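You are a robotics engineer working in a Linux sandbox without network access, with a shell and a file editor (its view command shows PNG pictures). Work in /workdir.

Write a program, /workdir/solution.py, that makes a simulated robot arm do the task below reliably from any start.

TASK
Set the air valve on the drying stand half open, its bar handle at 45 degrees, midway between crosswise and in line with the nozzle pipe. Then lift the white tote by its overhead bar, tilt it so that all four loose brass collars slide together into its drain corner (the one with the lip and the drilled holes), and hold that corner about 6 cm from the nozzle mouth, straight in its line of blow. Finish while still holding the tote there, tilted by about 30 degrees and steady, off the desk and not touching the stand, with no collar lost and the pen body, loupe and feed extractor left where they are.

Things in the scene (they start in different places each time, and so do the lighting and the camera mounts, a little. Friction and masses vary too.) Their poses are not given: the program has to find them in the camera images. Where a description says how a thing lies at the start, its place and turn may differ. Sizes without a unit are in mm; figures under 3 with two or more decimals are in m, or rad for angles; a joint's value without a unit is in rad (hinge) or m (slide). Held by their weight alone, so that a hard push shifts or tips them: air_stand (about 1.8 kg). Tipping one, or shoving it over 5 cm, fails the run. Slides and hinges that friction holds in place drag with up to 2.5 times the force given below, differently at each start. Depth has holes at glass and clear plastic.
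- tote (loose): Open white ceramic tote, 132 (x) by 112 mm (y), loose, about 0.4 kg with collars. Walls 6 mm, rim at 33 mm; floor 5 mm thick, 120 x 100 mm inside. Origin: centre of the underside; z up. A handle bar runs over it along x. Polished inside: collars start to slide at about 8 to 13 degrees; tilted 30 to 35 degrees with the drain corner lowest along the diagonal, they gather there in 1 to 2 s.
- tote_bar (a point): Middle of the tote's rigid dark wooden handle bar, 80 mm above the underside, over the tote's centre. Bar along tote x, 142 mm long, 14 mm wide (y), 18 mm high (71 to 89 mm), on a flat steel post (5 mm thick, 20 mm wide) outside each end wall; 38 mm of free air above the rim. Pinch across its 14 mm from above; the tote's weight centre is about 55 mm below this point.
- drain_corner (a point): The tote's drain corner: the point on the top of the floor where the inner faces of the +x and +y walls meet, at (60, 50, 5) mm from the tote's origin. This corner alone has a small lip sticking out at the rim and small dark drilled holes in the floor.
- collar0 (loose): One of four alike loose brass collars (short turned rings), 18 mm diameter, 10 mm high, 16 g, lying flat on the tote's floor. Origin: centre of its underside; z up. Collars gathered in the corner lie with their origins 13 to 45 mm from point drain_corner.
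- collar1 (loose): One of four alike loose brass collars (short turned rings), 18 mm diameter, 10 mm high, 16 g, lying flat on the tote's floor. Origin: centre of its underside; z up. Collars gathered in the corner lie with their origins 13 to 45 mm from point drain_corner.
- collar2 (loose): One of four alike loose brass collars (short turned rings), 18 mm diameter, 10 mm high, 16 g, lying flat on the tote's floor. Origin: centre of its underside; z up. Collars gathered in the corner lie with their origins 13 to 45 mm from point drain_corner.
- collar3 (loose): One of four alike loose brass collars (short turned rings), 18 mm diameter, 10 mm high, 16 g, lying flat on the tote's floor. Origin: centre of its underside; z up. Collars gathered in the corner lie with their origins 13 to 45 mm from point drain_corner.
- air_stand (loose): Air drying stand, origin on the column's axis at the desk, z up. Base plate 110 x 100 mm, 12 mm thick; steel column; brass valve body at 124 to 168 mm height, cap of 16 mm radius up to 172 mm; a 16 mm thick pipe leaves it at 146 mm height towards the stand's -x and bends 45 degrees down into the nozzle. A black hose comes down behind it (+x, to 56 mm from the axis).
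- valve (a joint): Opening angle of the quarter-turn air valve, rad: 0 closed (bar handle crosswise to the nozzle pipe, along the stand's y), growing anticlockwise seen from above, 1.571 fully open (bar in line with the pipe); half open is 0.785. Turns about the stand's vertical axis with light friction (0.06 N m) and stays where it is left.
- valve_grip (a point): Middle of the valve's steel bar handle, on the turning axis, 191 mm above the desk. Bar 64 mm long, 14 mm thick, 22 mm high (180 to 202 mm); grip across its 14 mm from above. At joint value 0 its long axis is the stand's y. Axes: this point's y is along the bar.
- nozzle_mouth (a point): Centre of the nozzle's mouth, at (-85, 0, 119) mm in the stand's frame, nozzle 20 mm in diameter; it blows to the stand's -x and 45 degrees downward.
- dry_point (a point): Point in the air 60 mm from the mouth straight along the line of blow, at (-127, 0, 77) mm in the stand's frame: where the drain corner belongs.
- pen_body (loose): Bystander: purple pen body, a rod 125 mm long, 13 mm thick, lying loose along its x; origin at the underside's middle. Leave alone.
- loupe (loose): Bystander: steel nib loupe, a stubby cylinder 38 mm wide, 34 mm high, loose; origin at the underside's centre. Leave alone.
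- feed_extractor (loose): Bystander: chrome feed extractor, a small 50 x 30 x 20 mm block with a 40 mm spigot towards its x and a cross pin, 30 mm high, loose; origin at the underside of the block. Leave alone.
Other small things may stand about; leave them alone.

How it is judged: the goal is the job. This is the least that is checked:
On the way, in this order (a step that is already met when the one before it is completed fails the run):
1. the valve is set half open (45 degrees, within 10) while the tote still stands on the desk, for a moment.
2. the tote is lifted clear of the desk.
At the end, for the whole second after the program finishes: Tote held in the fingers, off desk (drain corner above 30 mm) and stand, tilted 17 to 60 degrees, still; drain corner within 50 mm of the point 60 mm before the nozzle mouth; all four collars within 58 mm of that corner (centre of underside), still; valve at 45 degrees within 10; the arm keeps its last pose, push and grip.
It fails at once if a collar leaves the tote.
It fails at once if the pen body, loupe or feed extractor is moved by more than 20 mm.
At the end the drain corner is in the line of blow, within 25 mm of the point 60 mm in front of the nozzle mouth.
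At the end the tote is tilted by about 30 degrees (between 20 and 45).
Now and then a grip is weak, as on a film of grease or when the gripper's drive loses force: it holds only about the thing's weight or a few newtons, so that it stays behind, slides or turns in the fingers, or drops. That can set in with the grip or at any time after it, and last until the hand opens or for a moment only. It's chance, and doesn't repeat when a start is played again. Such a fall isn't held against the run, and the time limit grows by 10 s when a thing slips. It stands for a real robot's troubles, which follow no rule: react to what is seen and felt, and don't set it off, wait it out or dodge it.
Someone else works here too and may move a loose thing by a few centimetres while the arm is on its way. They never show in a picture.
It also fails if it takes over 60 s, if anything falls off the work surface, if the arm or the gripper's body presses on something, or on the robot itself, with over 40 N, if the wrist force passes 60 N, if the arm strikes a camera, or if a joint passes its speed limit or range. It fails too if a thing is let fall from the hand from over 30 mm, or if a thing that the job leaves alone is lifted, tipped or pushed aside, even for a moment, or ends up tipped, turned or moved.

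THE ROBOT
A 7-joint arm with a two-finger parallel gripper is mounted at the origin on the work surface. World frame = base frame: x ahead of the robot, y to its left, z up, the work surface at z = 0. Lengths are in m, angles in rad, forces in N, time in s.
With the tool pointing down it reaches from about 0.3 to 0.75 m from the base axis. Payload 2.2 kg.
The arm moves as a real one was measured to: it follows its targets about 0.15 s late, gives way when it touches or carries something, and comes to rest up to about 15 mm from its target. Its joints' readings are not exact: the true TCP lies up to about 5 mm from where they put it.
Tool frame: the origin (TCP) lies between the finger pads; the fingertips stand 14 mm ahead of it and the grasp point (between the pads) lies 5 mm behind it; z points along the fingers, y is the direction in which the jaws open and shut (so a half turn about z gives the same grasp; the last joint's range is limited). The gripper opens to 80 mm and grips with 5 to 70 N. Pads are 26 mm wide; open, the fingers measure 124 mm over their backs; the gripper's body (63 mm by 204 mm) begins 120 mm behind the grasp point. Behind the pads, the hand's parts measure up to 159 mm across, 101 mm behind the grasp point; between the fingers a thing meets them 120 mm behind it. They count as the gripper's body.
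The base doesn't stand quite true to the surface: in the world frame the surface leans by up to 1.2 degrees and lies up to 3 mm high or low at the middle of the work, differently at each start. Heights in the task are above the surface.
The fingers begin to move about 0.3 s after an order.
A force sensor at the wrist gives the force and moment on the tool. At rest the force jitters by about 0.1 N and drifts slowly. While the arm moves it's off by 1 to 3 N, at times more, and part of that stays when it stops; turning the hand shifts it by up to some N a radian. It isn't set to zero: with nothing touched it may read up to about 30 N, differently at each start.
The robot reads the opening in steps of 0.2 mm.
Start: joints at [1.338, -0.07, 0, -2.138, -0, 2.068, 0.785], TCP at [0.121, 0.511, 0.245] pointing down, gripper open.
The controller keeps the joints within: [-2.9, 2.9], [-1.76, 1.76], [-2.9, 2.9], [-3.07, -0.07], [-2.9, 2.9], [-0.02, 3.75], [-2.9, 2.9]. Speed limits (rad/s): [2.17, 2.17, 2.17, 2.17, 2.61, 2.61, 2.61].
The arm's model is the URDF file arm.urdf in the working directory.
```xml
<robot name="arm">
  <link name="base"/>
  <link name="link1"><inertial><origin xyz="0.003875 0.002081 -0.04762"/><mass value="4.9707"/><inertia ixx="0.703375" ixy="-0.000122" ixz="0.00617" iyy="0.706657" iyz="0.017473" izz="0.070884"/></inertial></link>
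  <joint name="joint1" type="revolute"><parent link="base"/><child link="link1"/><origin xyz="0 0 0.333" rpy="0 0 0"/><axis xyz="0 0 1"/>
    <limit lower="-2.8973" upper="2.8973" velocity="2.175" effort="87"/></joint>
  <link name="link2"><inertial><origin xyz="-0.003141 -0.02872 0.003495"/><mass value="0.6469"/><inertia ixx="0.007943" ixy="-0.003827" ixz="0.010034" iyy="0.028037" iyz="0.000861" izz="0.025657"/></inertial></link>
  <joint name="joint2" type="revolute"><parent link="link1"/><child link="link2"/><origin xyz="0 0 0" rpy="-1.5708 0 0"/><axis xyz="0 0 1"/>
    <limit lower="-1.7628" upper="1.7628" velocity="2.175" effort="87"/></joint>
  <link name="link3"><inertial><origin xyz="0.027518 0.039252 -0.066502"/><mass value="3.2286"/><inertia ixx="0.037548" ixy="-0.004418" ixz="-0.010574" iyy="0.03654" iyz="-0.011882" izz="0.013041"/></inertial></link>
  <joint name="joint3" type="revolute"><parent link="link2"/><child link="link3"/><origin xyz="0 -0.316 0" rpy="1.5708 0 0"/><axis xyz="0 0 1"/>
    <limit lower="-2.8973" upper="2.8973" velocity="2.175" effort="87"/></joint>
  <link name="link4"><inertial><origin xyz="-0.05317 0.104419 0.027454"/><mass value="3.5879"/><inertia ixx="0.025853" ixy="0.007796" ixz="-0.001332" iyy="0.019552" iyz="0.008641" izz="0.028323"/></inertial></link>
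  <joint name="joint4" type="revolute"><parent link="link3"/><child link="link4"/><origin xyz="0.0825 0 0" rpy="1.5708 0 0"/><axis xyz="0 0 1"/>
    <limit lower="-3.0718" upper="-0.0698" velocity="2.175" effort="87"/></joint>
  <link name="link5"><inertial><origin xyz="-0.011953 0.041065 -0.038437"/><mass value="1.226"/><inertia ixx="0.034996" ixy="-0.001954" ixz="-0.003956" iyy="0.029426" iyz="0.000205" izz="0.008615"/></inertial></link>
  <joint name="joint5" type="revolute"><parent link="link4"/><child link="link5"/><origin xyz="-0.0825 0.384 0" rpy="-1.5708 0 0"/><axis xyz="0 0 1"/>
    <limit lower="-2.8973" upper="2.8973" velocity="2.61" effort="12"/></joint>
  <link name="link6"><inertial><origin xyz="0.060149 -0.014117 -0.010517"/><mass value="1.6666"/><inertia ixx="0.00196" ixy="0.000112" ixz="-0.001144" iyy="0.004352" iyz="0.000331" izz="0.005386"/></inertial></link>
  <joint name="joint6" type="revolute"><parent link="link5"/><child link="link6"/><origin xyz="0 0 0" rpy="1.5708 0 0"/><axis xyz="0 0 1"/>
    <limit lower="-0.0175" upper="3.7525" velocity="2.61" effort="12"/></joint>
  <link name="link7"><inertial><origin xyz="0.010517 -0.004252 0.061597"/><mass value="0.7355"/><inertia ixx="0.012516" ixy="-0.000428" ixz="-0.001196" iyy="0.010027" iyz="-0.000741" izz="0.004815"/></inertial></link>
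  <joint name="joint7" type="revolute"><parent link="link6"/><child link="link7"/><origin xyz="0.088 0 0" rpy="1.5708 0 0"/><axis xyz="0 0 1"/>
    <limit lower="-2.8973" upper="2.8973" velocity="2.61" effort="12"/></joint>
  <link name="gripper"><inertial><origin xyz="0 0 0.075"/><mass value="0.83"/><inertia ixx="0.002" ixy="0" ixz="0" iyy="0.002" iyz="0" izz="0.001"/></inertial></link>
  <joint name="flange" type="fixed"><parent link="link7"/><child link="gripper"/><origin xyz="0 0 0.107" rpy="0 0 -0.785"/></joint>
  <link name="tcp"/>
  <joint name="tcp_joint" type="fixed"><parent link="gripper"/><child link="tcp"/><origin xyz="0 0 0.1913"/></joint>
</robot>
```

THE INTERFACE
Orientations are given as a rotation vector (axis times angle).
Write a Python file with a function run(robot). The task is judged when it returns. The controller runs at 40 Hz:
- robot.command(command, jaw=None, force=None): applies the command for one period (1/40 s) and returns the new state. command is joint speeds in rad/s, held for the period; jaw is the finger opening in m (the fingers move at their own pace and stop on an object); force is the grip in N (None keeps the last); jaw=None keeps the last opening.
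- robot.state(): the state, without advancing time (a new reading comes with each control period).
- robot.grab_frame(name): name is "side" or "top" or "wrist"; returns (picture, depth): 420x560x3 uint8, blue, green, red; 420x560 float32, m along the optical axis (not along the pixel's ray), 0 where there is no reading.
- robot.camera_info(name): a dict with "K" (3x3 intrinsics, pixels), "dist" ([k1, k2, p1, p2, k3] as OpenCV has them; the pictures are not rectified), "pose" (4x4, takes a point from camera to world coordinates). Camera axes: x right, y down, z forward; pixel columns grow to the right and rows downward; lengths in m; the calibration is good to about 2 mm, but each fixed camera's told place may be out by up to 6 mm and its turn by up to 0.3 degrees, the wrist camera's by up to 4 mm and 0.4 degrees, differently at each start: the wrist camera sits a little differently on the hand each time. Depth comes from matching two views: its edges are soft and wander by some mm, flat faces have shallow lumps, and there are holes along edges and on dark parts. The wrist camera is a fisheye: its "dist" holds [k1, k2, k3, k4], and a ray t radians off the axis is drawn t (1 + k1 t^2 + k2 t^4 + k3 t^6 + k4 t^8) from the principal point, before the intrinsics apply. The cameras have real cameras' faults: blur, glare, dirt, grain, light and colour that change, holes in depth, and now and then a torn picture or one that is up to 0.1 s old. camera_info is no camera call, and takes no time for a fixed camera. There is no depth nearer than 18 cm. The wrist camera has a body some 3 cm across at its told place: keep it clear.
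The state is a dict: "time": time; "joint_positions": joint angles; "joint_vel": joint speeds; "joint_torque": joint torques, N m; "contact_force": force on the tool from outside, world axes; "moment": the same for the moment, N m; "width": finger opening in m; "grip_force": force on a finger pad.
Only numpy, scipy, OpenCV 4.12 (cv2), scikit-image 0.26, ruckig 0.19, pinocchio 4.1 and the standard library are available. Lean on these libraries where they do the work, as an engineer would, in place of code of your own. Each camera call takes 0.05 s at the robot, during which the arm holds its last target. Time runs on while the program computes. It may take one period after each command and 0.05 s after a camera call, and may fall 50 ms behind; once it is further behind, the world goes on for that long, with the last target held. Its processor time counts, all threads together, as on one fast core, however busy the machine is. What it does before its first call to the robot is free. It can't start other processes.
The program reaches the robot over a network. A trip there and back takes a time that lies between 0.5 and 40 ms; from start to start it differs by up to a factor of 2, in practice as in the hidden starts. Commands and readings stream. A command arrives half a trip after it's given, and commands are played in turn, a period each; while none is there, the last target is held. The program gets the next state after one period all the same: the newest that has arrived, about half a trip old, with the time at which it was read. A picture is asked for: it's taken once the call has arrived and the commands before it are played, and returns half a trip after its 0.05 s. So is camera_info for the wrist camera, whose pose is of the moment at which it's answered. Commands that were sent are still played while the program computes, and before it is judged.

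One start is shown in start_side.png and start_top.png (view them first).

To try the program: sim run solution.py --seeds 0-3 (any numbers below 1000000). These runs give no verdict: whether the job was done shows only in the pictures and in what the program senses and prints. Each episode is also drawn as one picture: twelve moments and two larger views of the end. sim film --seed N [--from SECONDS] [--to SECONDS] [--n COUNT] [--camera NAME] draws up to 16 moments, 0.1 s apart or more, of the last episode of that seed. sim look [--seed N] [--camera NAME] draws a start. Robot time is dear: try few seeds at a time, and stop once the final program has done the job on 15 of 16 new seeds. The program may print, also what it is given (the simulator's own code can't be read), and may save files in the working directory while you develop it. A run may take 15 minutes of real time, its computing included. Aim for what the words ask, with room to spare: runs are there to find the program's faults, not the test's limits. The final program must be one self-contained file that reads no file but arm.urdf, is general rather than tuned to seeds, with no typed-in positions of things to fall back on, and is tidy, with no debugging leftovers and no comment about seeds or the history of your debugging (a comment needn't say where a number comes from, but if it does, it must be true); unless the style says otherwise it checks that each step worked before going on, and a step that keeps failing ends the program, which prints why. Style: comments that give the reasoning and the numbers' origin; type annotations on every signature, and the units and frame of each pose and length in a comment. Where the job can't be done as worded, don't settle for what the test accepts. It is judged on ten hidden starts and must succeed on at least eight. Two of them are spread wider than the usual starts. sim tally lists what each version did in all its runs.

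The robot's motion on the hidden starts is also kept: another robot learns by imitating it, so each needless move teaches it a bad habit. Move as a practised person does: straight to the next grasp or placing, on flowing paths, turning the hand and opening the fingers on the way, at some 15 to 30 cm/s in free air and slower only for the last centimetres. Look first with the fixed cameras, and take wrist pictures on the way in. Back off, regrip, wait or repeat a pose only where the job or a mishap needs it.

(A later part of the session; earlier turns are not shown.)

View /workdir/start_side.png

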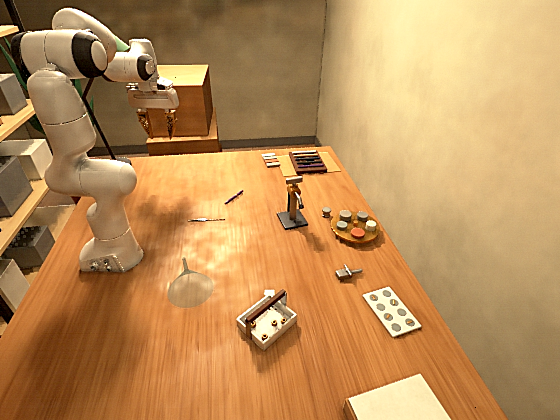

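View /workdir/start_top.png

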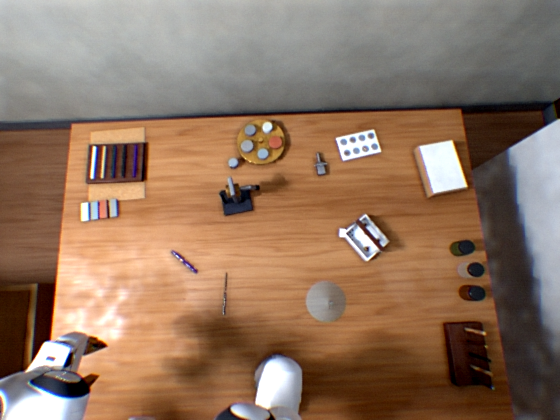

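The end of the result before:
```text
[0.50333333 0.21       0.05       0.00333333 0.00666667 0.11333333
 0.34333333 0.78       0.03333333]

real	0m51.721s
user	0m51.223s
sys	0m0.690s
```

```bash
cd /workdir; cat > t4.py <<'E'
import pickle,numpy as np,solution as S,sys,cv2
from probe import fk
class R:
    def __init__(s,d): s.d=d;s.f=None
    def camera_info(s,n): return s.d["info"][n]
    def grab_frame(s,n): return s.f
    def state(s): return s.d["log"][0][3]
a=[];b=[]
for k in sys.argv[1:]:
    d=pickle.load(open(f"rec/{k}.pkl","rb"));r=R(d);arm=S.Arm(r);r.f=d["frames"][-1][1]
    pic,P=arm.camera.grab();held=S.locate_held_tote(S.to_parent(arm.mount,P),np.linalg.inv(S.frame_of((0,0,.075))@S.POINT_DOWN))
    x,y=np.meshgrid(np.arange(-60,60.)/1e3,np.arange(50,-50.,-1)/1e3);L=np.stack([x,y,x*0+.012],-1).reshape(-1,3)
    C=S.to_local(arm.mount,S.to_parent(held,L));i=arm.camera.info
    uv=cv2.fisheye.projectPoints(C[None],np.zeros(3),np.zeros(3),i["K"],i["dist"])[0].reshape(100,120,2).astype(np.float32)
    im=cv2.remap(pic,uv,None,cv2.INTER_LINEAR);f=im.astype(float)+1
    ch=np.log((f[...,2]+f[...,1])/2/f[...,0]);ch-=np.median(ch[65:90,70:110])
    for o,I in((a,im),(b,cv2.applyColorMap(np.clip(ch*255,0,255).astype(np.uint8),cv2.COLORMAP_TURBO))):
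        I=cv2.resize(I,None,fx=4,fy=4);cv2.circle(I,(480,0),58*4,(255,0,255));o.append(I)
cv2.imwrite("pics/a.png",np.vstack([np.hstack(z[i:i+4]+[a[0]*0]*(4-len(z[i:i+4]))) for i in range(0,len(a),4) for z in (a,b)]))
E
python t4.py e265f 39e71 7ca07 27a28
```

View /workdir/pics/a.png

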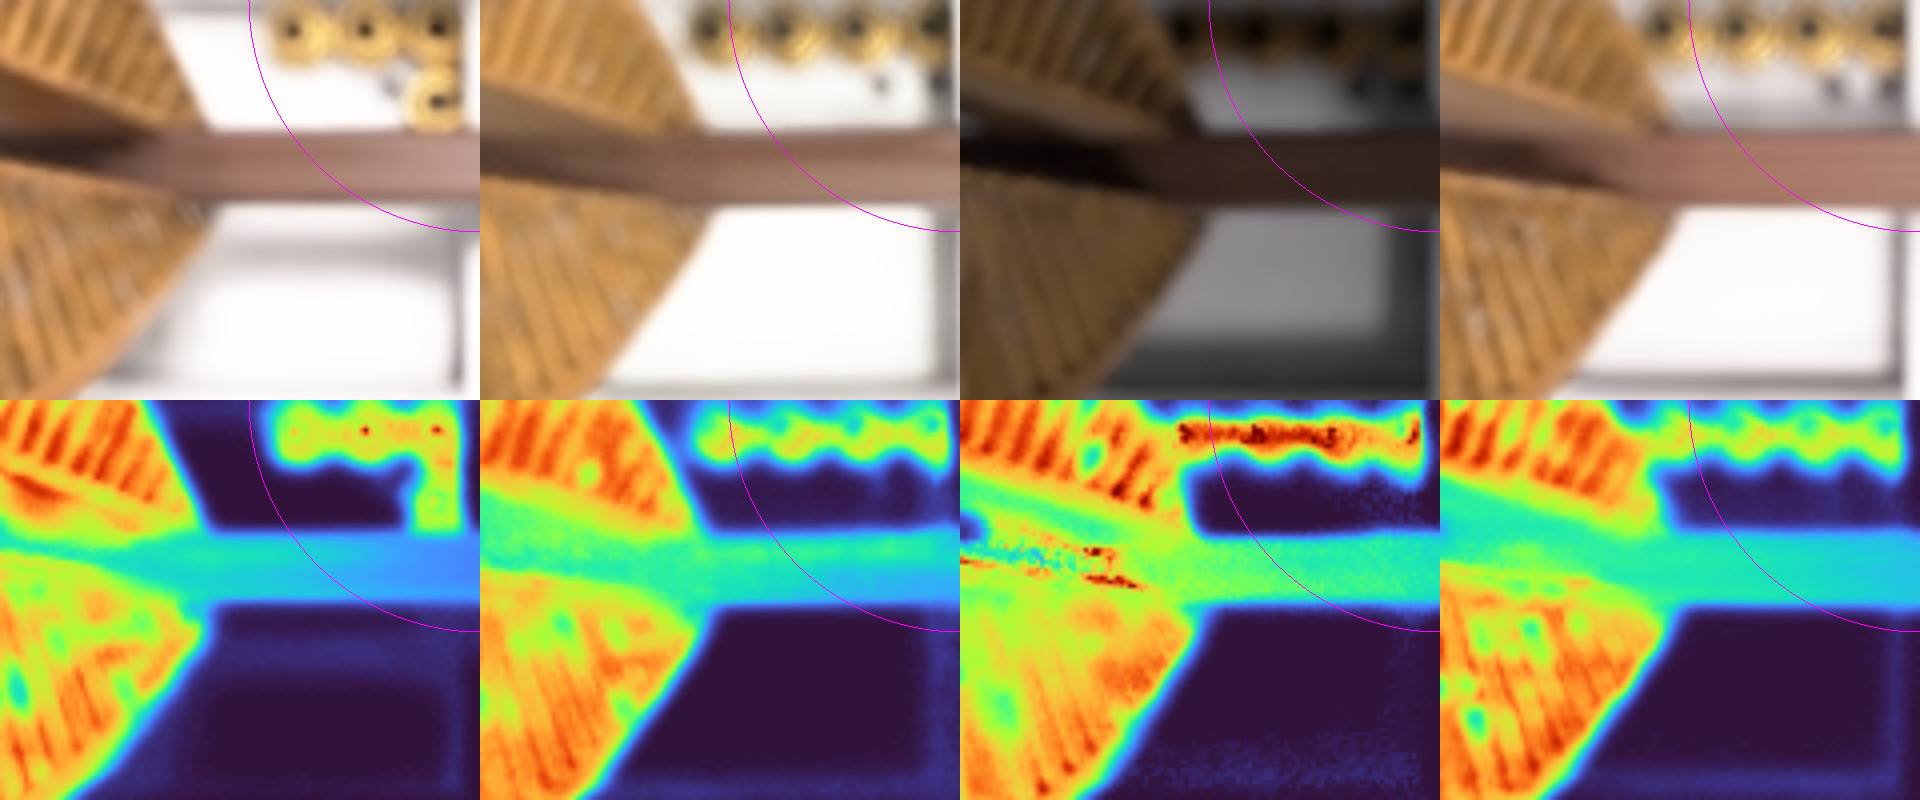

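```bash
cd /workdir; python - <<'E'
s=open("solution.py").read()
def rep(a,b):
    global s
    assert s.count(a)==1,(s.count(a),a);s=s.replace(a,b)
def between(a,b,new):
    global s
    i=s.index(a);j=s.index(b,i) if b else len(s);s=s[:i]+new+s[j:]
rep('''hand points down, is turned by yaw about the vertical and then by the rotation vector (lean x, lean y, 0).
''','''hand points down, is turned by yaw about the vertical, and then leans by the rotation vector
(lean x, lean y, 0) in those turned axes. So a held thing keeps its downhill side while the yaw changes.
''')
rep("return frame_of(pose[:3], (pose[3], pose[4], 0)) @ frame_of(turn=(0, 0, pose[5])) @ POINT_DOWN","return frame_of(pose[:3], (0, 0, pose[5])) @ frame_of(turn=(pose[3], pose[4], 0)) @ POINT_DOWN")
rep("return np.r_[tool[:3, 3], lean[:2], yaw]","return np.r_[tool[:3, 3], (lean @ frame_of(turn=(0, 0, yaw))[:3, :3])[:2], yaw]")
rep("VALVE_FORCE = 25.0  # N: squares the handle between 26 mm pads with four times its greatest drag","VALVE_FORCE = 40.0  # N: squares the handle between the pads, and lets them press down on it\nVALVE_PRESS = 0.013  # m that the hand is sent below the gripped handle: some 10 N")
rep("# Chosen.","STIFFNESS = 900.0  # N/m, a rough figure for how the arm gives way\n\n# Chosen.")
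rep('''    def of(change: Array, speed: float, start: float = 0.0, turn_rate: float = 1.2) -> Stroke:
        """The quickest gentle stroke within a speed (m/s) and a rate of turn (rad/s)."""
        cruise = max(np.linalg.norm(change[:3]) / speed, np.linalg.norm(change[3:]) / turn_rate, 0.05)
        ramp = min(0.4, np.sqrt(0.4 * cruise))
''','''    def of(change: Array, speed: float, start: float = 0.0) -> Stroke:
        """The quickest gentle stroke within a speed (m/s), from a start time (s)."""
        cruise = max(np.linalg.norm(change[:3]) / speed, np.linalg.norm(change[3:5]) / LEAN_RATE,
                     abs(change[5]) / YAW_RATE, 0.05)
        ramp = min(0.5, 0.2 + 1.2 * speed, np.sqrt(0.5 * cruise))  # shorter ramps from speed make the arm overshoot
''')
rep("NEAR_SPEED = 0.12  # m/s, peak over the last centimetres","NEAR_SPEED = 0.11  # m/s, peak over the last centimetres\nYAW_RATE = 1.1  # rad/s\nLEAN_RATE = 0.45  # rad/s: the collars slide and aren't flung")
rep('''overlap: float = 0.0, turn_rate: float = 1.2) -> None:
        """Extend the path to a pose, starting overlap (s) before its present end; speeds in m/s and rad/s."""''','''overlap: float = 0.0) -> None:
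        """Extend the path to a pose at a speed (m/s), starting overlap (s) before its present end."""''')
rep("speed, start, turn_rate))","speed, start))")
rep("        self.trimming = True  # off while the hand is tied to something that the trim would push","        self.anchored = False  # on while the hand is tied to the desk: then only its yaw is trimmed")
between("        if self.trimming:","        self.recent.append(pose)",'''        # The lag is known only roughly, so the error counts less the faster the hand goes.
        pace = np.linalg.norm((pose - self.recent[0]) * (1, 1, 1, 0.2, 0.2, 0.2)) / (self.LAG * PERIOD)
        error = (self.recent[0] - self.pose()) * ((0, 0, 0, 0, 0, 1) if self.anchored else 1)
        limit = np.array([0.02, 0.02, 0.02, 0.06, 0.06, 0.12])
        self.trim = np.clip(self.trim + error * PERIOD * 3.0 / (1 + (pace / 0.08) ** 2), -limit, limit)
''')
rep('''    def pose_at(self''','''    def pose(self) -> Array:
        """The measured pose."""
        return pose_of(self.tool())

    def pose_at(self''')
rep('''    def look(self) -> tuple[Array, Array, Array]:
        """A wrist picture, its depth points (m, tool axes) and the tool's frame when it was taken."""
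        before = self.state
        picture, points = self.camera.grab()''','''    def look(self) -> View:
        """Take a wrist picture."""
        before = self.state
        picture, _, points = self.camera.grab()''')
between("        return picture, to_parent(self.mount","# -----",'''        return View(picture, to_parent(self.mount.astype(np.float32), points), self.forward(joints))


''')
rep('''class Arm:''','''@dataclass
class View:
    """One look of the wrist camera."""

    picture: Array  # blue, green, red
    points: Array  # m, tool axes
    tool: Array  # the tool's frame at that moment

    def world_points(self) -> Array:
        """The depth points (m, world)."""
        return to_parent(self.tool.astype(np.float32), self.points)


class Arm:''')
rep('''tuple[Array, Array]:
        """A colour picture and its depth points (m, camera axes)."""''','''tuple[Array, Array, Array]:
        """A colour picture, its depth picture (m) and the sound points in that (m, camera axes)."""''')
rep("return picture, self.rays.reshape","return picture, depth, self.rays.reshape")
rep('''depth.take(keep)[:, None]
''','''depth.take(keep)[:, None]

    def cast(self, mask: Array, height: float) -> Array:
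        """Where a fixed camera's rays through the masked pixels are at a height; m, world."""
        pose = self.info["pose"]
        rays = self.rays[mask & self.usable] @ pose[:3, :3].T
        rays = rays[rays[:, 2] < -0.1]
        return pose[:3, 3] + rays * (height - pose[2, 3]) / rays[:, 2:]
''')
between("@dataclass\nclass Survey","def spot(","")
between("def survey(","def locate(",'''class Survey:
    """One look of a fixed camera over the desk."""

    def __init__(self, camera: Camera) -> None:
        self.camera = camera
        self.picture, self.depth, points = camera.grab()
        points = to_parent(camera.info["pose"].astype(np.float32), points)
        radius = np.hypot(points[:, 0], points[:, 1])
        points = points[(radius > 0.22) & (radius < 0.92) & (points[:, 0] > 0)]  # the arm's reach and a margin
        self.desk = desk_frame(points)
        points = to_local(self.desk, points)
        self.points = points[(points[:, 2] > 0.012) & (points[:, 2] < 0.22)]  # m, desk axes; the hand is higher

    def stand(self) -> Array:
        """The stand's frame."""
        return self.desk @ spot(STAND, self.points)

    def tote(self) -> Array:
        """The tote's frame. Only the lip tells its ends apart."""
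        tote = spot(TOTE, self.points)
        here, opposite = lip_counts(around(self.points, tote[:3, 3], TOTE.RADIUS), tote)
        return self.desk @ (tote if here >= opposite else tote @ HALF_TURN)

    def solids(self) -> Array:
        """Points (m, world) on things too tall to be lumps in the desk's depth."""
        return to_parent(self.desk, self.points[self.points[:, 2] > 0.025])

    def glassware(self) -> Array:
        """Points (m, world) over the middles of big holes in the depth, taken for glass 10 cm tall."""
        holes = cv2.erode((self.depth == 0).astype(np.uint8), np.ones((15, 15), np.uint8))
        return self.camera.cast(holes > 0, 0.0) + (0, 0, 0.10)

    def marks(self) -> Array:
        """Points (m, world) where the colour breaks from the desk's round it: things too flat for depth."""
        smooth = cv2.GaussianBlur(self.picture, (0, 0), 1.0)
        background = cv2.medianBlur(smooth, 21)
        contrast = cv2.absdiff(smooth, background).sum(2) / (background.sum(2) + 30.0)
        return self.camera.cast(contrast > 0.15, 0.0)


''')
rep('''# ------------------------------------------------------------------------------------------ motion''','''def collar_file(picture: Array, tote: Array, info: dict[str, Array]) -> str | None:
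    """The wall ("x" or "y", by its normal) along which the collars lie too far out, or None if they are heaped.

    They can line up in single file, which leaves the fourth 63 mm from the corner. The tote's frame
    is in the axes of the wrist camera, whose calibration is info.
    """
    def yellowness(x: float, y: float) -> float:
        """Log of yellow over blue on a small patch at a collar's height; x and y in mm, tote frame."""
        patch = np.array([(x + dx, y + dy, 12) for dx in (-2, 0, 2) for dy in (-2, 0, 2)]) / 1000
        pixels = cv2.fisheye.projectPoints(to_parent(tote, patch)[None], np.zeros(3), np.zeros(3),
                                           info["K"], info["dist"])[0].astype(np.float32)
        blue, green, red = cv2.remap(picture, pixels, None, cv2.INTER_LINEAR)[0].mean(0) + 1
        return float(np.log((red + green) / (2 * blue)))

    # Brass reads 0.5 and more above the white floor in any light seen, shadows less than 0.1.
    brass = np.median([yellowness(x, -25) for x in (15, 25, 35)]) + 0.25
    # 18 mm collars against a wall have their middles at x = 51 or y = 41, 18 mm apart.
    if yellowness(51, -13) > brass:
        return "x"
    # The fourth place along y is close to the orange finger, so a file must also leave the other wall bare.
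    if yellowness(-1, 41) > brass and max(yellowness(50, 24), yellowness(42, 25)) < brass:
        return "y"
    return None


# ------------------------------------------------------------------------------------------ motion''')
between("def viewpoint(",None,'''def viewpoint(grasp: Array) -> Array:
    """The pose for the last look before a grasp pose: the fingertips are about 2 cm over the bar, and
    far enough back along it that their shadow in the depth picture misses most of it."""
    return raised(grasp, 0.047, 0.022)


def approach(arm: Arm, grasp: Array) -> None:
    """Go to the viewpoint of a grasp pose with the hand open, coming in from above."""
    arm.jaw = JAW_OPEN
    here, view = arm.goal(), viewpoint(grasp)
    if np.linalg.norm((view - here)[:2]) < 0.09:
        if here[2] < view[2] - 0.01:  # the fingers may be beside the bar: out of there first
            arm.move(raised(here, view[2] - here[2]), CARRY_SPEED)
        arm.move(view, NEAR_SPEED, overlap=0.2)
        arm.play()
        arm.wait(lambda: arm.state["width"] > 0.9 * JAW_OPEN, 1.5)
        return
    # Sideways motion ends 0.3 s before the descent does, so that a late picture can't mislead across the bar.
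    arm.move(raised(view, max(here[2] - view[2], 0.025)), FREE_SPEED, overlap=0.35)
    descent = Stroke.of(view - arm.goal(), CARRY_SPEED)
    arm.move(view, CARRY_SPEED, overlap=min(descent.duration - 0.3, arm.remaining() / 2))
    arm.play(0.05)


def close_in(arm: Arm, guess: Array, sight: Callable[[Array], tuple[Array, bool]]) -> Array:
    """Approach a guessed grasp pose and return the one seen from there.

    From wrist points (m, world), sight gives the grasp pose and whether the view was a full one.
    """
    for _ in range(TRIES):
        approach(arm, guess)
        grasp, full = arm.see(lambda view: sight(view.world_points()))
        print("DBG seen", arm.state["time"], (grasp-guess)[:3]*1000, np.degrees(grasp-guess)[3:], full)
        if full and np.linalg.norm((grasp - guess)[:2]) < 0.022 and abs(grasp[5] - guess[5]) < 0.45:
            return grasp
        guess = grasp  # it has been moved: look again from right above it
    raise Mishap("no steady view of the bar")


def holds_bar(arm: Arm) -> bool:
    """Whether the fingers are as far apart as a bar flat between them; a firm grip sinks in by 3 mm."""
    return BAR_WIDTH - 0.005 < arm.state["width"] < BAR_WIDTH + 0.0015


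def release(arm: Arm) -> None:
    """Open the fingers and wait until they are off the bar."""
    arm.jaw = JAW_OPEN
    if not arm.wait(lambda: arm.state["width"] > BAR_WIDTH + 0.002, 1.5):
        raise Failure("the fingers don't open")
    arm.anchored = False


def pinch(arm: Arm, grasp: Array, force: float) -> Array:
    """From the viewpoint, go down to a grasp pose and close the fingers on the bar with a force (N).

    Returns the force (N, world) that closing has put on the hand.
    """
    free = np.array(arm.state["contact_force"])

    def watch() -> None:
        """Stop if the fingers land on something. Motion alone shifts the reading by 3 N and more."""
        if np.linalg.norm(arm.state["contact_force"] - free) > 9.0:
            raise Mishap("the fingers met something on the way down")

    try:
        arm.move(grasp, NEAR_SPEED, overlap=0.1)
        arm.play(0.5, watch)
        arm.jaw, arm.force = 0.0, force  # they take about 1 s to get to the bar; the hand is there first
        arm.play(0.0, watch)
        arm.wait(lambda: arm.state["width"] < BAR_WIDTH + 0.014, 1.5)
        arm.anchored, free = True, np.array(arm.state["contact_force"])
        if not arm.wait(lambda: holds_bar(arm) and arm.state["grip_force"] > 0.7 * force, 0.8):
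            raise Mishap(f"no firm grip ({arm.state['width'] * 1000:.0f} mm, {arm.state['grip_force']:.0f} N)")
    except Mishap:
        arm.halt()
        release(arm)
        raise
    arm.step()
    return arm.state["contact_force"] - free


# ------------------------------------------------------------------------------------------ the job

class Job:
    """The steps of the task, and what is known of the scene between them."""

    def __init__(self, robot: Any) -> None:
        self.robot = robot
        self.cameras = cycle(("top", "side"))  # the side camera is the poorer one, and only stands in
        self.scene, self.stand, self.tote = attempt("finding the things", self.first_look)  # frames, as last seen
        self.arm = Arm(robot)
        self.valve = np.radians(10)  # rad; until the wrist camera has seen it: closed or a little open
        self.gripped = np.eye(4)  # the tote's frame in tool axes as it was meant to be gripped
        self.held = np.eye(4)  # and as it was last seen in the hand
        self.heading = 0.0  # rad, from the stand's x to the tilted tote's way downhill
        # m, world: what the carried tote has to clear. Glare makes holes in depth too, so those at the
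        # nozzle, where the tote must go anyway, aren't taken for glass.
        solids = outside(outside(self.scene.solids(), self.tote[:3, 3], 0.11), self.stand[:3, 3], 0.11)
        glass = outside(self.scene.glassware(), to_parent(self.stand, DRY_POINT), 0.22)
        self.clutter = np.vstack([thin(solids, 1500), thin(glass[np.hypot(*glass[:, :2].T) < 0.9], 300)])

    def survey(self) -> Survey:
        """A look from the fixed camera whose turn it is."""
        return Survey(Camera(self.robot, next(self.cameras)))

    def first_look(self) -> tuple[Survey, Array, Array]:
        """A survey, with the stand's and the tote's frames in it."""
        scene = self.survey()
        return scene, scene.stand(), scene.tote()

    # The valve.

    def valve_grasp(self, valve: float) -> Array:
        """The pose that holds the handle at an angle (rad), with the camera on the side away from the base."""
        halfway = handle_frame(self.stand, HALF_OPEN / 2, VALVE_TCP_HEIGHT)
        flip = np.eye(4) if halfway[:2, 0] @ halfway[:2, 3] > -0.1 else HALF_TURN
        return pose_of(handle_frame(self.stand, valve, VALVE_TCP_HEIGHT) @ flip @ POINT_DOWN)

    def sight_valve(self, points: Array) -> tuple[Array, bool]:
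        """Update the stand and valve from wrist points (m, world); the grasp pose, and whether the handle showed."""
        self.stand, valve = locate_stand(points, self.stand)
        self.valve = self.valve if valve is None else valve
        return self.valve_grasp(self.valve), valve is not None

    def gauge_valve(self, view: View) -> float:
        """The gripped handle's angle (rad): the hand's yaw against the stand's, which may have turned with it."""
        stand = locate_stand(view.world_points(), self.stand)[0]
        print("DBG gauge", self.arm.state["time"], np.degrees(wrap(yaw_of(stand) - yaw_of(self.stand))), (stand-self.stand)[:3,3]*1000, np.degrees(wrap(yaw_of(view.tool) - yaw_of(stand) + np.pi / 2, np.pi)), self.arm.state["contact_force"])
        self.stand = self.stand @ frame_of(turn=(0, 0, wrap(yaw_of(stand) - yaw_of(self.stand))))
        return wrap(yaw_of(view.tool) - yaw_of(stand) + np.pi / 2, np.pi)

    def set_valve(self) -> None:
        """Turn the handle to half open and let go."""
        arm = self.arm
        grasp = close_in(arm, self.valve_grasp(self.valve), self.sight_valve)
        pull = pinch(arm, grasp, VALVE_FORCE)
        print("DBG pull", pull, arm.state["contact_force"], (arm.pose()-grasp)[:3]*1000)
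        # The valve's drag can spin the whole stand on the desk, and 5 N sideways at this height rocks it.
        # So the hand yields to the sideways pull of its grip, and presses the stand down as it turns.
        press = np.r_[pull[:2] / STIFFNESS, -VALVE_PRESS, 0, 0, 0]
        arm.move(grasp + press, NEAR_SPEED)
        arm.move(self.valve_grasp(HALF_OPEN) + press + (0, 0, 0, 0, 0, VALVE_LEAD * np.sign(HALF_OPEN - self.valve)),
                 NEAR_SPEED, overlap=0.2)
        try:
            for _ in range(TRIES):
                arm.play()
                arm.wait(lambda: abs(arm.state["joint_vel"][6]) < 0.12, 0.4)
                if not holds_bar(arm):
                    raise Mishap("the handle has twisted in the fingers")
                self.valve = arm.see(self.gauge_valve)
                if abs(self.valve - HALF_OPEN) < np.radians(3.5):
                    return
                arm.move(arm.goal() + (0, 0, 0, 0, 0, HALF_OPEN - self.valve), NEAR_SPEED)
            raise Mishap(f"it stays at {np.degrees(self.valve):.0f} degrees")
        finally:
            arm.move(raised(arm.goal(), VALVE_PRESS), NEAR_SPEED)  # done by the time the fingers stir
            release(arm)
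            arm.move(raised(arm.goal(), 0.05), CARRY_SPEED)

    # The tote.

    def drying_frame(self, heading: float) -> Array:
        """The tote's frame with its drain corner at the dry point and lowest along the diagonal, which
        points at the stand but for a heading (rad). Tilted that way, collars come in along both walls."""
        return (frame_of(to_parent(self.stand, DRY_POINT), (0, 0, yaw_of(self.stand) + heading))
                @ frame_of(turn=(0, TILT, 0)) @ frame_of(turn=(0, 0, -DIAGONAL)) @ frame_of(-DRAIN_CORNER))

    def drying_pose(self, heading: float, back: float = 0.0) -> Array:
        """The hand's pose that puts the held tote there, or short of it by back (m) along the stand's x."""
        pose = pose_of(self.drying_frame(heading) @ np.linalg.inv(self.held))
        pose[:2] -= back * self.stand[:2, 0]
        return pose

    def tote_grasp(self) -> Array:
        """The pose that holds the tote's bar. The camera goes over the drain corner's end if the last joint allows."""
        grip = frame_of((0, 0, TOTE_TCP_HEIGHT)) @ POINT_DOWN

        def twist(hold: Array) -> float:
            """The last joint's greatest turn (rad) from mid-range, here and at the nozzle."""
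            poses = [pose_of(tote @ hold) for tote in (self.tote, self.drying_frame(0.0))]
            return max(abs(pose[5] - middle_yaw(pose)) for pose in poses)

        if twist(grip) > max(2.5, twist(HALF_TURN @ grip)):
            grip = HALF_TURN @ grip
        self.held = self.gripped = np.linalg.inv(grip)
        return pose_of(self.tote @ grip)

    def sight_tote(self, points: Array) -> tuple[Array, bool]:
        """Update the tote from wrist points (m, world); the grasp pose, for which any fit will do."""
        self.tote = locate_tote(points, self.tote)
        return self.tote_grasp(), True

    def clearance(self, *corners: Array) -> float:
        """Least distance (m) from the hand and the held tote to anything else, along straight legs between poses."""
        obstacles = np.vstack([to_parent(self.stand, STAND_OUTLINE), self.clutter])
        poses = [pose for start, end in pairwise(corners)
                 for pose in np.linspace(start, end, 3 + int(np.linalg.norm((end - start)[:3]) / 0.025))]
        local = np.vstack([to_local(tool_frame(pose), around(obstacles, pose, 0.2)) for pose in poses])
        return float(np.minimum(hand_distance(local), tote_distance(to_local(self.held, local))).min(initial=1.0))

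    def plan_carry(self, grasp: Array) -> tuple[float, Array, Array]:
        """From the grasp pose: the heading (rad), the pose to lift to and the pose short of the nozzle to carry to.

        The lowest and straightest clear way is taken, since a tote that slips should not fall far.
        """
        ways = []
        for heading in np.radians([0, -25, 25, -50, 50]):
            end = self.drying_pose(heading)
            if not self.arm.can_reach(end):
                continue
            for rise, back in product((0.070, 0.115, 0.160, 0.040), (0.04, 0.09)):  # m
                top, short = raised(grasp, rise), self.drying_pose(heading, back)
                ways.append((self.clearance(raised(grasp, 0.04), top, short, end), (heading, top, short)))
                print("DBG plan", ways[-1][0], heading, rise, back)
                if ways[-1][0] > 0.012:
                    return ways[-1][1]
        room, way = max(ways, key=lambda way: way[0], default=(0.0, None))
        if room <= 0:
            raise Failure("there is no clear way to the nozzle within the arm's reach")
        return way

    def watch_grip(self) -> None:
        """Raise a Mishap as soon as the fingers tell of a failing grip."""
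        if not holds_bar(self.arm):
            raise Mishap("the bar is slipping from between the pads")
        if self.arm.state["grip_force"] < 0.3 * TOTE_FORCE:
            raise Mishap("the grip has gone weak")

    def hold(self, time: float) -> None:
        """Finish the path and hold still for a time (s), watching the grip."""
        self.arm.play(0.0, self.watch_grip)
        for _ in range(round(time / PERIOD)):
            self.arm.step()
            self.watch_grip()

    def check_in_hand(self) -> View:
        """Update how the tote sits in the hand, and return the view that told; a Mishap if it has slipped far."""
        view, self.held = self.arm.see(lambda view: (view, locate_held_tote(view.points, self.gripped)))
        sag = to_parent(self.held, np.array([0, 0, TOTE_TCP_HEIGHT]))[2]
        print("DBG held", self.arm.state["time"], to_parent(self.held, np.array([0, 0, TOTE_TCP_HEIGHT]))*1000, np.degrees(turn_between(self.held, self.gripped)))
        if turn_between(self.held, self.gripped) > np.radians(8) or sag > 0.011:  # by then the bar is at the tips
            raise Mishap("the tote has turned or slid in the fingers")
        return view

    def carry(self, grasp: Array) -> None:
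        """From the grasp pose, lift the tote, tilt it on the way and bring its corner to the dry point."""
        arm = self.arm
        self.heading, top, short = self.plan_carry(grasp)
        arm.anchored = False
        arm.move(top, CARRY_SPEED)
        arm.move(short, CARRY_SPEED, overlap=0.4)
        arm.play(0.3, self.watch_grip)
        view = self.check_in_hand()
        self.stand = follow_stand(view.world_points(), self.stand)
        arm.move(self.drying_pose(self.heading), NEAR_SPEED, overlap=0.35)

    def regather(self, wall: str) -> None:
        """Break up a file of collars along a wall: away from the nozzle, tip it into the next corner and back."""
        arm = self.arm
        clear = raised(self.drying_pose(self.heading, 0.09), 0.03)
        downhill = np.radians(-60 if wall == "y" else 150)  # in the tote's frame
        tipped = clear.copy()
        tipped[3:5] = TILT * np.array([-np.sin(downhill), np.cos(downhill)])
        if not arm.can_reach(tipped) or self.clearance(clear, tipped) < 0.005:
            raise Failure("the collars lie in a file, and there is no room to tip them out of it")
        for pose in (clear, tipped, clear, self.drying_pose(self.heading)):
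            arm.move(pose, CARRY_SPEED, overlap=0.25)
        self.hold(0.3)

    def settle(self) -> None:
        """Check, and mend, the tote's place and the collars' until two looks in a row find nothing amiss."""
        arm = self.arm
        last_good, filed = None, None
        for _ in range(4 * TRIES):
            self.hold(0.35)
            view = self.check_in_hand()
            tote = view.tool @ self.held
            miss = np.linalg.norm(to_parent(tote, DRAIN_CORNER) - to_parent(self.stand, DRY_POINT))
            tilt = np.arccos(tote[2, 2])
            in_sight = self.gripped[0, 0] > 0  # otherwise the fingers hide the drain corner
            wall = collar_file(view.picture, np.linalg.inv(arm.mount) @ self.held, arm.camera.info) if in_sight else None
            print("DBG end", miss * 1000, np.degrees(tilt), wall)
            if miss > 0.008 or abs(tilt - TILT) > np.radians(3):
                arm.move(self.drying_pose(self.heading), NEAR_SPEED)
            elif wall and filed:  # seen twice, so they aren't just still sliding
                print("the collars lie in a file")
                self.regather(wall)
                wall = None
            elif not wall:
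                if last_good is not None and turn_between(self.held, last_good) < np.radians(2.5):
                    print(f"Done: valve at {np.degrees(self.valve):.0f} degrees, tote tilted by {np.degrees(tilt):.0f},"
                          f" drain corner {miss * 1000:.0f} mm from the dry point, as far as the cameras tell.")
                    return
                last_good, filed = self.held, None
                continue
            last_good, filed = None, wall
        raise Failure("the tote and its collars don't settle at the nozzle")

    def free_spot(self, start: Array) -> Array:
        """The first bare place (x, y) on the desk from start (x, y) back to where the tote stood; m, world."""
        home = self.tote[:2, 3]
        marks = outside(self.scene.marks(), home, 0.11)
        taken = np.vstack([marks, self.clutter, to_parent(self.stand, STAND_OUTLINE)])
        return next((place for place in np.linspace(start, home, 12) if len(around(taken, place, 0.11)) < 3), home)

    def put_down(self) -> None:
        """After a slip: set the tote on the desk if it is still in the fingers, and open them."""
        arm = self.arm
        arm.halt()
        lost = lambda: arm.state["width"] < BAR_WIDTH - 0.006
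        tote = arm.tool() @ self.held
        if not arm.wait(lost, 0.1):
            here = arm.goal()
            # Upright, the hand lets a loose tote hang level, and the desk levels one that is stuck askew.
            start = tote[:2, 3] - (0.04 * self.stand[:2, 0] if len(around(tote[None, :3, 3], self.stand[:3, 3], 0.25)) else 0)
            place = self.free_spot(start)
            down = np.r_[place, to_parent(self.scene.desk, np.r_[place, 0])[2] + self.tote_rise() + TOTE_TCP_HEIGHT, 0, 0, here[5]]
            arm.move(raised(down, min(here[2] - down[2], 0.07)), CARRY_SPEED)
            arm.move(down, NEAR_SPEED, overlap=0.3)
            hanging = arm.state["contact_force"][2]
            while arm.remaining() > 0 and not lost() and arm.state["contact_force"][2] < hanging + 15:
                arm.step()
                tote = arm.tool() @ self.held
            arm.halt()
        release(arm)
        place = tote[:2, 3] if lost() else arm.pose()[:2]
'''+'''
    def dry_tote(self) -> None:
        """Pick the tote up and hold it in the line of blow."""
        arm = self.arm
        try:
            grasp = close_in(arm, self.tote_grasp(), self.sight_tote)
        except Mishap:  # it isn't where it should be: lift the hand out of the fixed cameras' way and ask them
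            arm.move(np.r_[arm.goal()[:2], 0.27, arm.goal()[3:]], FREE_SPEED)
            arm.play()
            self.tote = attempt("finding the tote", lambda: self.survey().tote())
            raise
        pinch(arm, grasp, TOTE_FORCE)
        try:
            self.carry(grasp)
            self.settle()
        except Mishap:
            self.put_down()
            raise


def run(robot: Any) -> None:
    """Do the job, or print why it can't be done."""
    try:
        job = Job(robot)
        attempt("setting the valve", job.set_valve)
        attempt("presenting the tote", job.dry_tote)
    except Failure as failure:
        print(f"Stopped: {failure}.")
''')
between("    def put_down(","    def dry_tote(",'''    def put_down(self) -> None:
        """After a slip: set the tote on the desk if it is still in the fingers, open them, and note where it is."""
        arm = self.arm

        def lost() -> bool:
            """Whether the fingers have closed on nothing."""
            return arm.state["width"] < BAR_WIDTH - 0.006

        arm.halt()
        tote = arm.tool() @ self.held
        if not arm.wait(lost, 0.1):
            at_nozzle = np.linalg.norm((tote - self.stand)[:2, 3]) < 0.25
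            place = self.free_spot(tote[:2, 3] - 0.04 * at_nozzle * self.stand[:2, 0])
            # An upright hand lets a loose tote hang level, and the desk levels one that is stuck askew.
            here = arm.goal()
            down = np.r_[self.on_desk(place, 0.0)[:3, 3] + (0, 0, TOTE_TCP_HEIGHT), 0, 0, here[5]]
            arm.move(raised(down, np.clip(here[2] - down[2], 0, 0.07)), CARRY_SPEED)
            arm.move(raised(down, -0.003), NEAR_SPEED, overlap=0.3)
            hanging = arm.state["contact_force"][2]
            while arm.remaining() > 0 and not lost() and arm.state["contact_force"][2] < hanging + 15:
                arm.step()
                tote = arm.tool() @ self.held
            arm.halt()
            arm.anchored = not lost()
        self.tote = self.on_desk(tote[:2, 3], yaw_of(tote))
        release(arm)

''')
rep('''    def free_spot(''','''    def on_desk(self, place: Array, yaw: float) -> Array:
        """Frame on the desk's plane, as high as the tote last stood, at a place (x, y; m, world) and yaw (rad)."""
        normal = self.scene.desk[:3, 2]
        height = self.tote[2, 3] - normal[:2] @ (place - self.tote[:2, 3]) / normal[2]
        return frame_of((*place, height), lean_of(normal)) @ frame_of(turn=(0, 0, yaw))

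    def free_spot(''')
rep('''        return View(picture, to_parent(self.mount.astype(np.float32), points), self.forward(joints))
''','''        return View(picture, to_parent(self.mount.astype(np.float32), points), self.forward(joints))

    def see(self, read: Callable[[View], Result]) -> Result:
        """What read makes of a wrist picture. A torn or spoilt one is taken again, twice at most."""
        for _ in range(2):
            try:
                return read(self.look())
            except Mishap:
                self.step()
        return read(self.look())
''')
rep('''def lean_of(''','''def turn_between(one: Array, other: Array) -> float:
    """Angle (rad) between two frames' orientations."""
    return float(np.linalg.norm(pin.log3(one[:3, :3] @ other[:3, :3].T)))


def lean_of(''')
rep('''class Camera:''','''def outside(points: Array, centre: Array, radius: float) -> Array:
    """The points beyond a horizontal radius of a centre; all in m, in the same axes."""
    return points[(points[:, 0] - centre[0]) ** 2 + (points[:, 1] - centre[1]) ** 2 >= radius ** 2]


class Camera:''')
rep('''def locate_tote(''','''def follow_stand(points: Array, stand: Array) -> Array:
    """The stand's frame, changed only if wrist points (m, world) plainly show that it has been moved.

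    With the tote at the nozzle, the camera is too near for depth on anything but the stand's foot.
    """
    try:
        moved, points = locate(FOOT, points, stand, np.radians(17))
        points = points[to_local(stand, points)[:, 2] < FOOT.heights[1]]
        moved = refine(stand_distance, points, moved, UPRIGHT, 0.001)
    except Mishap:
        return stand
    before, after = (np.sum(stand_distance(to_local(frame, points)) < 0.005) for frame in (stand, moved))
    print("DBG foot", before, after, len(points), (moved - stand)[:3, 3] * 1000, np.degrees(yaw_of(moved) - yaw_of(stand)))
    return moved if after > 1.15 * before + 100 and np.linalg.norm((moved - stand)[:2, 3]) > 0.012 else stand


def locate_tote(''')
rep("TOTE = Shape(",'FOOT = Shape("stand\'s foot", stand_distance, (0.008, 0.060), 0.060, np.zeros((0, 3)))\nTOTE = Shape(')
rep("import cycle, product","import cycle, pairwise, product")
rep("BAR_WIDTH = 0.014","DIAGONAL = np.arctan2(DRAIN_CORNER[1], DRAIN_CORNER[0])  # rad, tote frame\nBAR_WIDTH = 0.014")
rep("TOTE_FORCE = ","VALVE_LEAD = np.radians(2.5)  # under the valve's drag the last joint stops about this far short\nTOTE_FORCE = ")
open("solution.py","w").write(s)
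E
cat > t5.py <<'E'
import pickle,numpy as np,solution as S,sys,cv2,time
from probe import fk
np.set_printoptions(precision=1,suppress=True)
class R:
    def __init__(s,d): s.d=d;s.f=d["frames"][0][1]
    def camera_info(s,n): return s.d["info"][n]
    def grab_frame(s,n): return s.f
    def state(s): return s.d["log"][0][3]
ims=[]
for k in sys.argv[1:]:
    d=pickle.load(open(f"rec/{k}.pkl","rb"));r=R(d);t=time.process_time();j=S.Job(r);arm=j.arm;print(k,time.process_time()-t)
    def W(f):
        r.f=f[1];pic,_,P=arm.camera.grab();return S.View(pic,S.to_parent(arm.mount,P),fk(f[3]["joint_positions"]))
    im=j.scene.picture.copy()
    from lib import proj
    for X,c in((j.scene.marks(),(0,255,0)),(j.clutter,(255,0,0))):
        X=X[(np.hypot(X[:,0],X[:,1])<.9)]
        for u,v in proj(X,d["info"]["top"]).astype(int):
            if 0<=u<560 and 0<=v<420: im[v,u]=c
    ims.append(im)
    for f in d["frames"][1:]:
        v=W(f)
        if abs(v.tool[2,2])>.98 and v.tool[2,3]>.2:j.stand=S.locate_stand(v.world_points(),j.stand)[0]
    g=j.tote_grasp();t=time.process_time();j.plan_carry(g);print(time.process_time()-t)
    v=W(d["frames"][-4]);P=v.world_points()
    for sh in((0,0),(.025,0),(-.025,0),(0,.025),(0,-.025)):
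        g=j.stand@S.frame_of((*sh,0));t=time.process_time();F=S.follow_stand(P,g);print("   ",sh,(F-j.stand)[:2,3]*1e3,time.process_time()-t)
    v=W(d["frames"][-1]);h=S.locate_held_tote(v.points,j.gripped);print(S.collar_file(v.picture,np.linalg.inv(arm.mount)@h,arm.camera.info))
cv2.imwrite("pics/a.png",np.vstack([np.hstack(ims[:2]),np.hstack(ims[2:4])]))
E
OMP_NUM_THREADS=1 python t5.py e265f 39e71 7ca07 27a28
```

View /workdir/pics/a.png

```text
e265f 0.34879136200000005
DBG plan 0.027893761241080586 0.0 0.07 0.04
0.005454877000000025
DBG foot 2200 2200 2200 [ -8.3   7.3 -10.8] 0.4346207866976153
    (0, 0) [0. 0.] 0.05303890199999994
DBG foot 1661 2201 2201 [ -2.9 -17.7 -11.2] 0.36794865945547534
    (0.025, 0) [-7.9  6.8] 0.03276878500000002
DBG foot 2201 2201 2201 [-13.   31.3 -10.7] 0.36055117562554123
    (-0.025, 0) [  5.  -24.5] 0.04316930600000024
DBG foot 1704 2200 2200 [ 16.2  12.6 -11.2] 0.11398722318572538
    (0, 0.025) [-8.3  7.6] 0.04229303299999998
DBG foot 2178 2201 2201 [-32.4   1.8 -10.5] 0.37713093310859
    (0, -0.025) [24.5  5. ] 0.06241652100000028
None
39e71 0.3141966250000001
DBG plan 0.027418007909289412 0.0 0.07 0.04
0.007540105999999547
DBG foot 2267 2267 2267 [-12.    2.2  -9.6] 2.3645505218853553
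    (0, 0) [0. 0.] 0.06696273299999955
DBG foot 1570 2269 2269 [ -5.  -21.6  -9.1] 1.6183500576205223
    (0.025, 0) [-11.4   2.6] 0.050763048999999505
DBG foot 2267 2267 2267 [-18.3  26.4  -9.9] 2.3023845292384175
    (-0.025, 0) [  6.4 -24.2] 0.04869073400000001
DBG foot 1911 2269 2269 [12.8  8.9 -9.3] 1.6504767927577437
    (0, 0.025) [-24.2  -6.4] 0.04701167300000009
DBG foot 2022 2267 2267 [-36.2  -4.2  -9.8] 2.3978551769086422
    (0, -0.025) [24.2  6.4] 0.07059524699999997
y
7ca07 0.279693451
DBG plan 0.0014089433524868572 0.0 0.07 0.04
DBG plan 0.005263242428264136 0.0 0.07 0.09
DBG plan -0.00032747793958537224 0.0 0.115 0.04
DBG plan 0.005807480197142787 0.0 0.115 0.09
DBG plan 0.0009020671307283581 0.0 0.16 0.04
DBG plan 0.006549785019314811 0.0 0.16 0.09
DBG plan 0.002575720187555185 0.0 0.04 0.04
DBG plan 0.005043841589480461 0.0 0.04 0.09
DBG plan 0.007663679524357627 -0.4363323129985824 0.07 0.04
DBG plan -0.000247300832472987 -0.4363323129985824 0.07 0.09
DBG plan 0.007815408322284717 -0.4363323129985824 0.115 0.04
DBG plan -0.000247300832472987 -0.4363323129985824 0.115 0.09
DBG plan 0.00814133393846345 -0.4363323129985824 0.16 0.04
DBG plan -0.000247300832472987 -0.4363323129985824 0.16 0.09
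DBG plan 0.007664902352240636 -0.4363323129985824 0.04 0.04
DBG plan -0.000247300832472987 -0.4363323129985824 0.04 0.09
DBG plan 0.009634339813865352 0.4363323129985824 0.07 0.04
DBG plan 0.003869462887823517 0.4363323129985824 0.07 0.09
DBG plan 0.008887023742494012 0.4363323129985824 0.115 0.04
DBG plan 0.002749675278772308 0.4363323129985824 0.115 0.09
DBG plan 0.008352487536216965 0.4363323129985824 0.16 0.04
DBG plan 0.003381538398769048 0.4363323129985824 0.16 0.09
DBG plan 0.009847395601951144 0.4363323129985824 0.04 0.04
DBG plan 0.007021052877469696 0.4363323129985824 0.04 0.09
DBG plan 0.01217231365853159 0.8726646259971648 0.07 0.04
0.13601800599999958
DBG foot 1897 1897 1900 [ -9.2   9.4 -11.4] 0.6045876398078691
    (0, 0) [0. 0.] 0.05288682100000042
DBG foot 1675 1900 1946 [  3.4 -12.5 -11.1] 0.5822662570185555
    (0.025, 0) [-12.3  21.7] 0.05282370499999978
DBG foot 1855 1898 1898 [-21.2  31.1 -11.9] 0.13611231763211015
    (-0.025, 0) [ 12.3 -21.7] 0.05536939300000032
DBG foot 1349 1898 2017 [ 12.9  21.7 -11.3] 0.13510416512991655
    (0, 0.025) [-8.9  9.4] 0.0515593799999996
DBG foot 1824 1898 1898 [-30.6  -3.  -11.7] 0.18353615041563281
    (0, -0.025) [21.7 12.3] 0.05286076800000039
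y
27a28 0.270891035
DBG plan 0.02778735251684868 0.0 0.07 0.04
0.004171734999999899
DBG foot 2077 2077 2078 [-12.1   3.4 -10.6] -0.040037469819162695
    (0, 0) [0. 0.] 0.05624569200000007
DBG foot 1355 2075 2075 [ -8.7 -20.8 -10.7] 0.7565125578519919
    (0.025, 0) [-12.1   4. ] 0.07190671700000006
DBG foot 2075 2074 2129 [ -5.6 -33.1  -9.9] -3.8715783076715486
    (-0.025, 0) [  3.3 -24.8] 0.08533509699999975
DBG foot 1804 2077 2078 [ 12.5   6.5 -10.8] 0.22470644290138064
    (0, 0.025) [-24.8  -3.3] 0.058534511999999594
DBG foot 1815 2069 2342 [-13.9 -60.3 -10.3] -5.10524190304989
    (0, -0.025) [24.8  3.3] 0.05293639699999986
y
```

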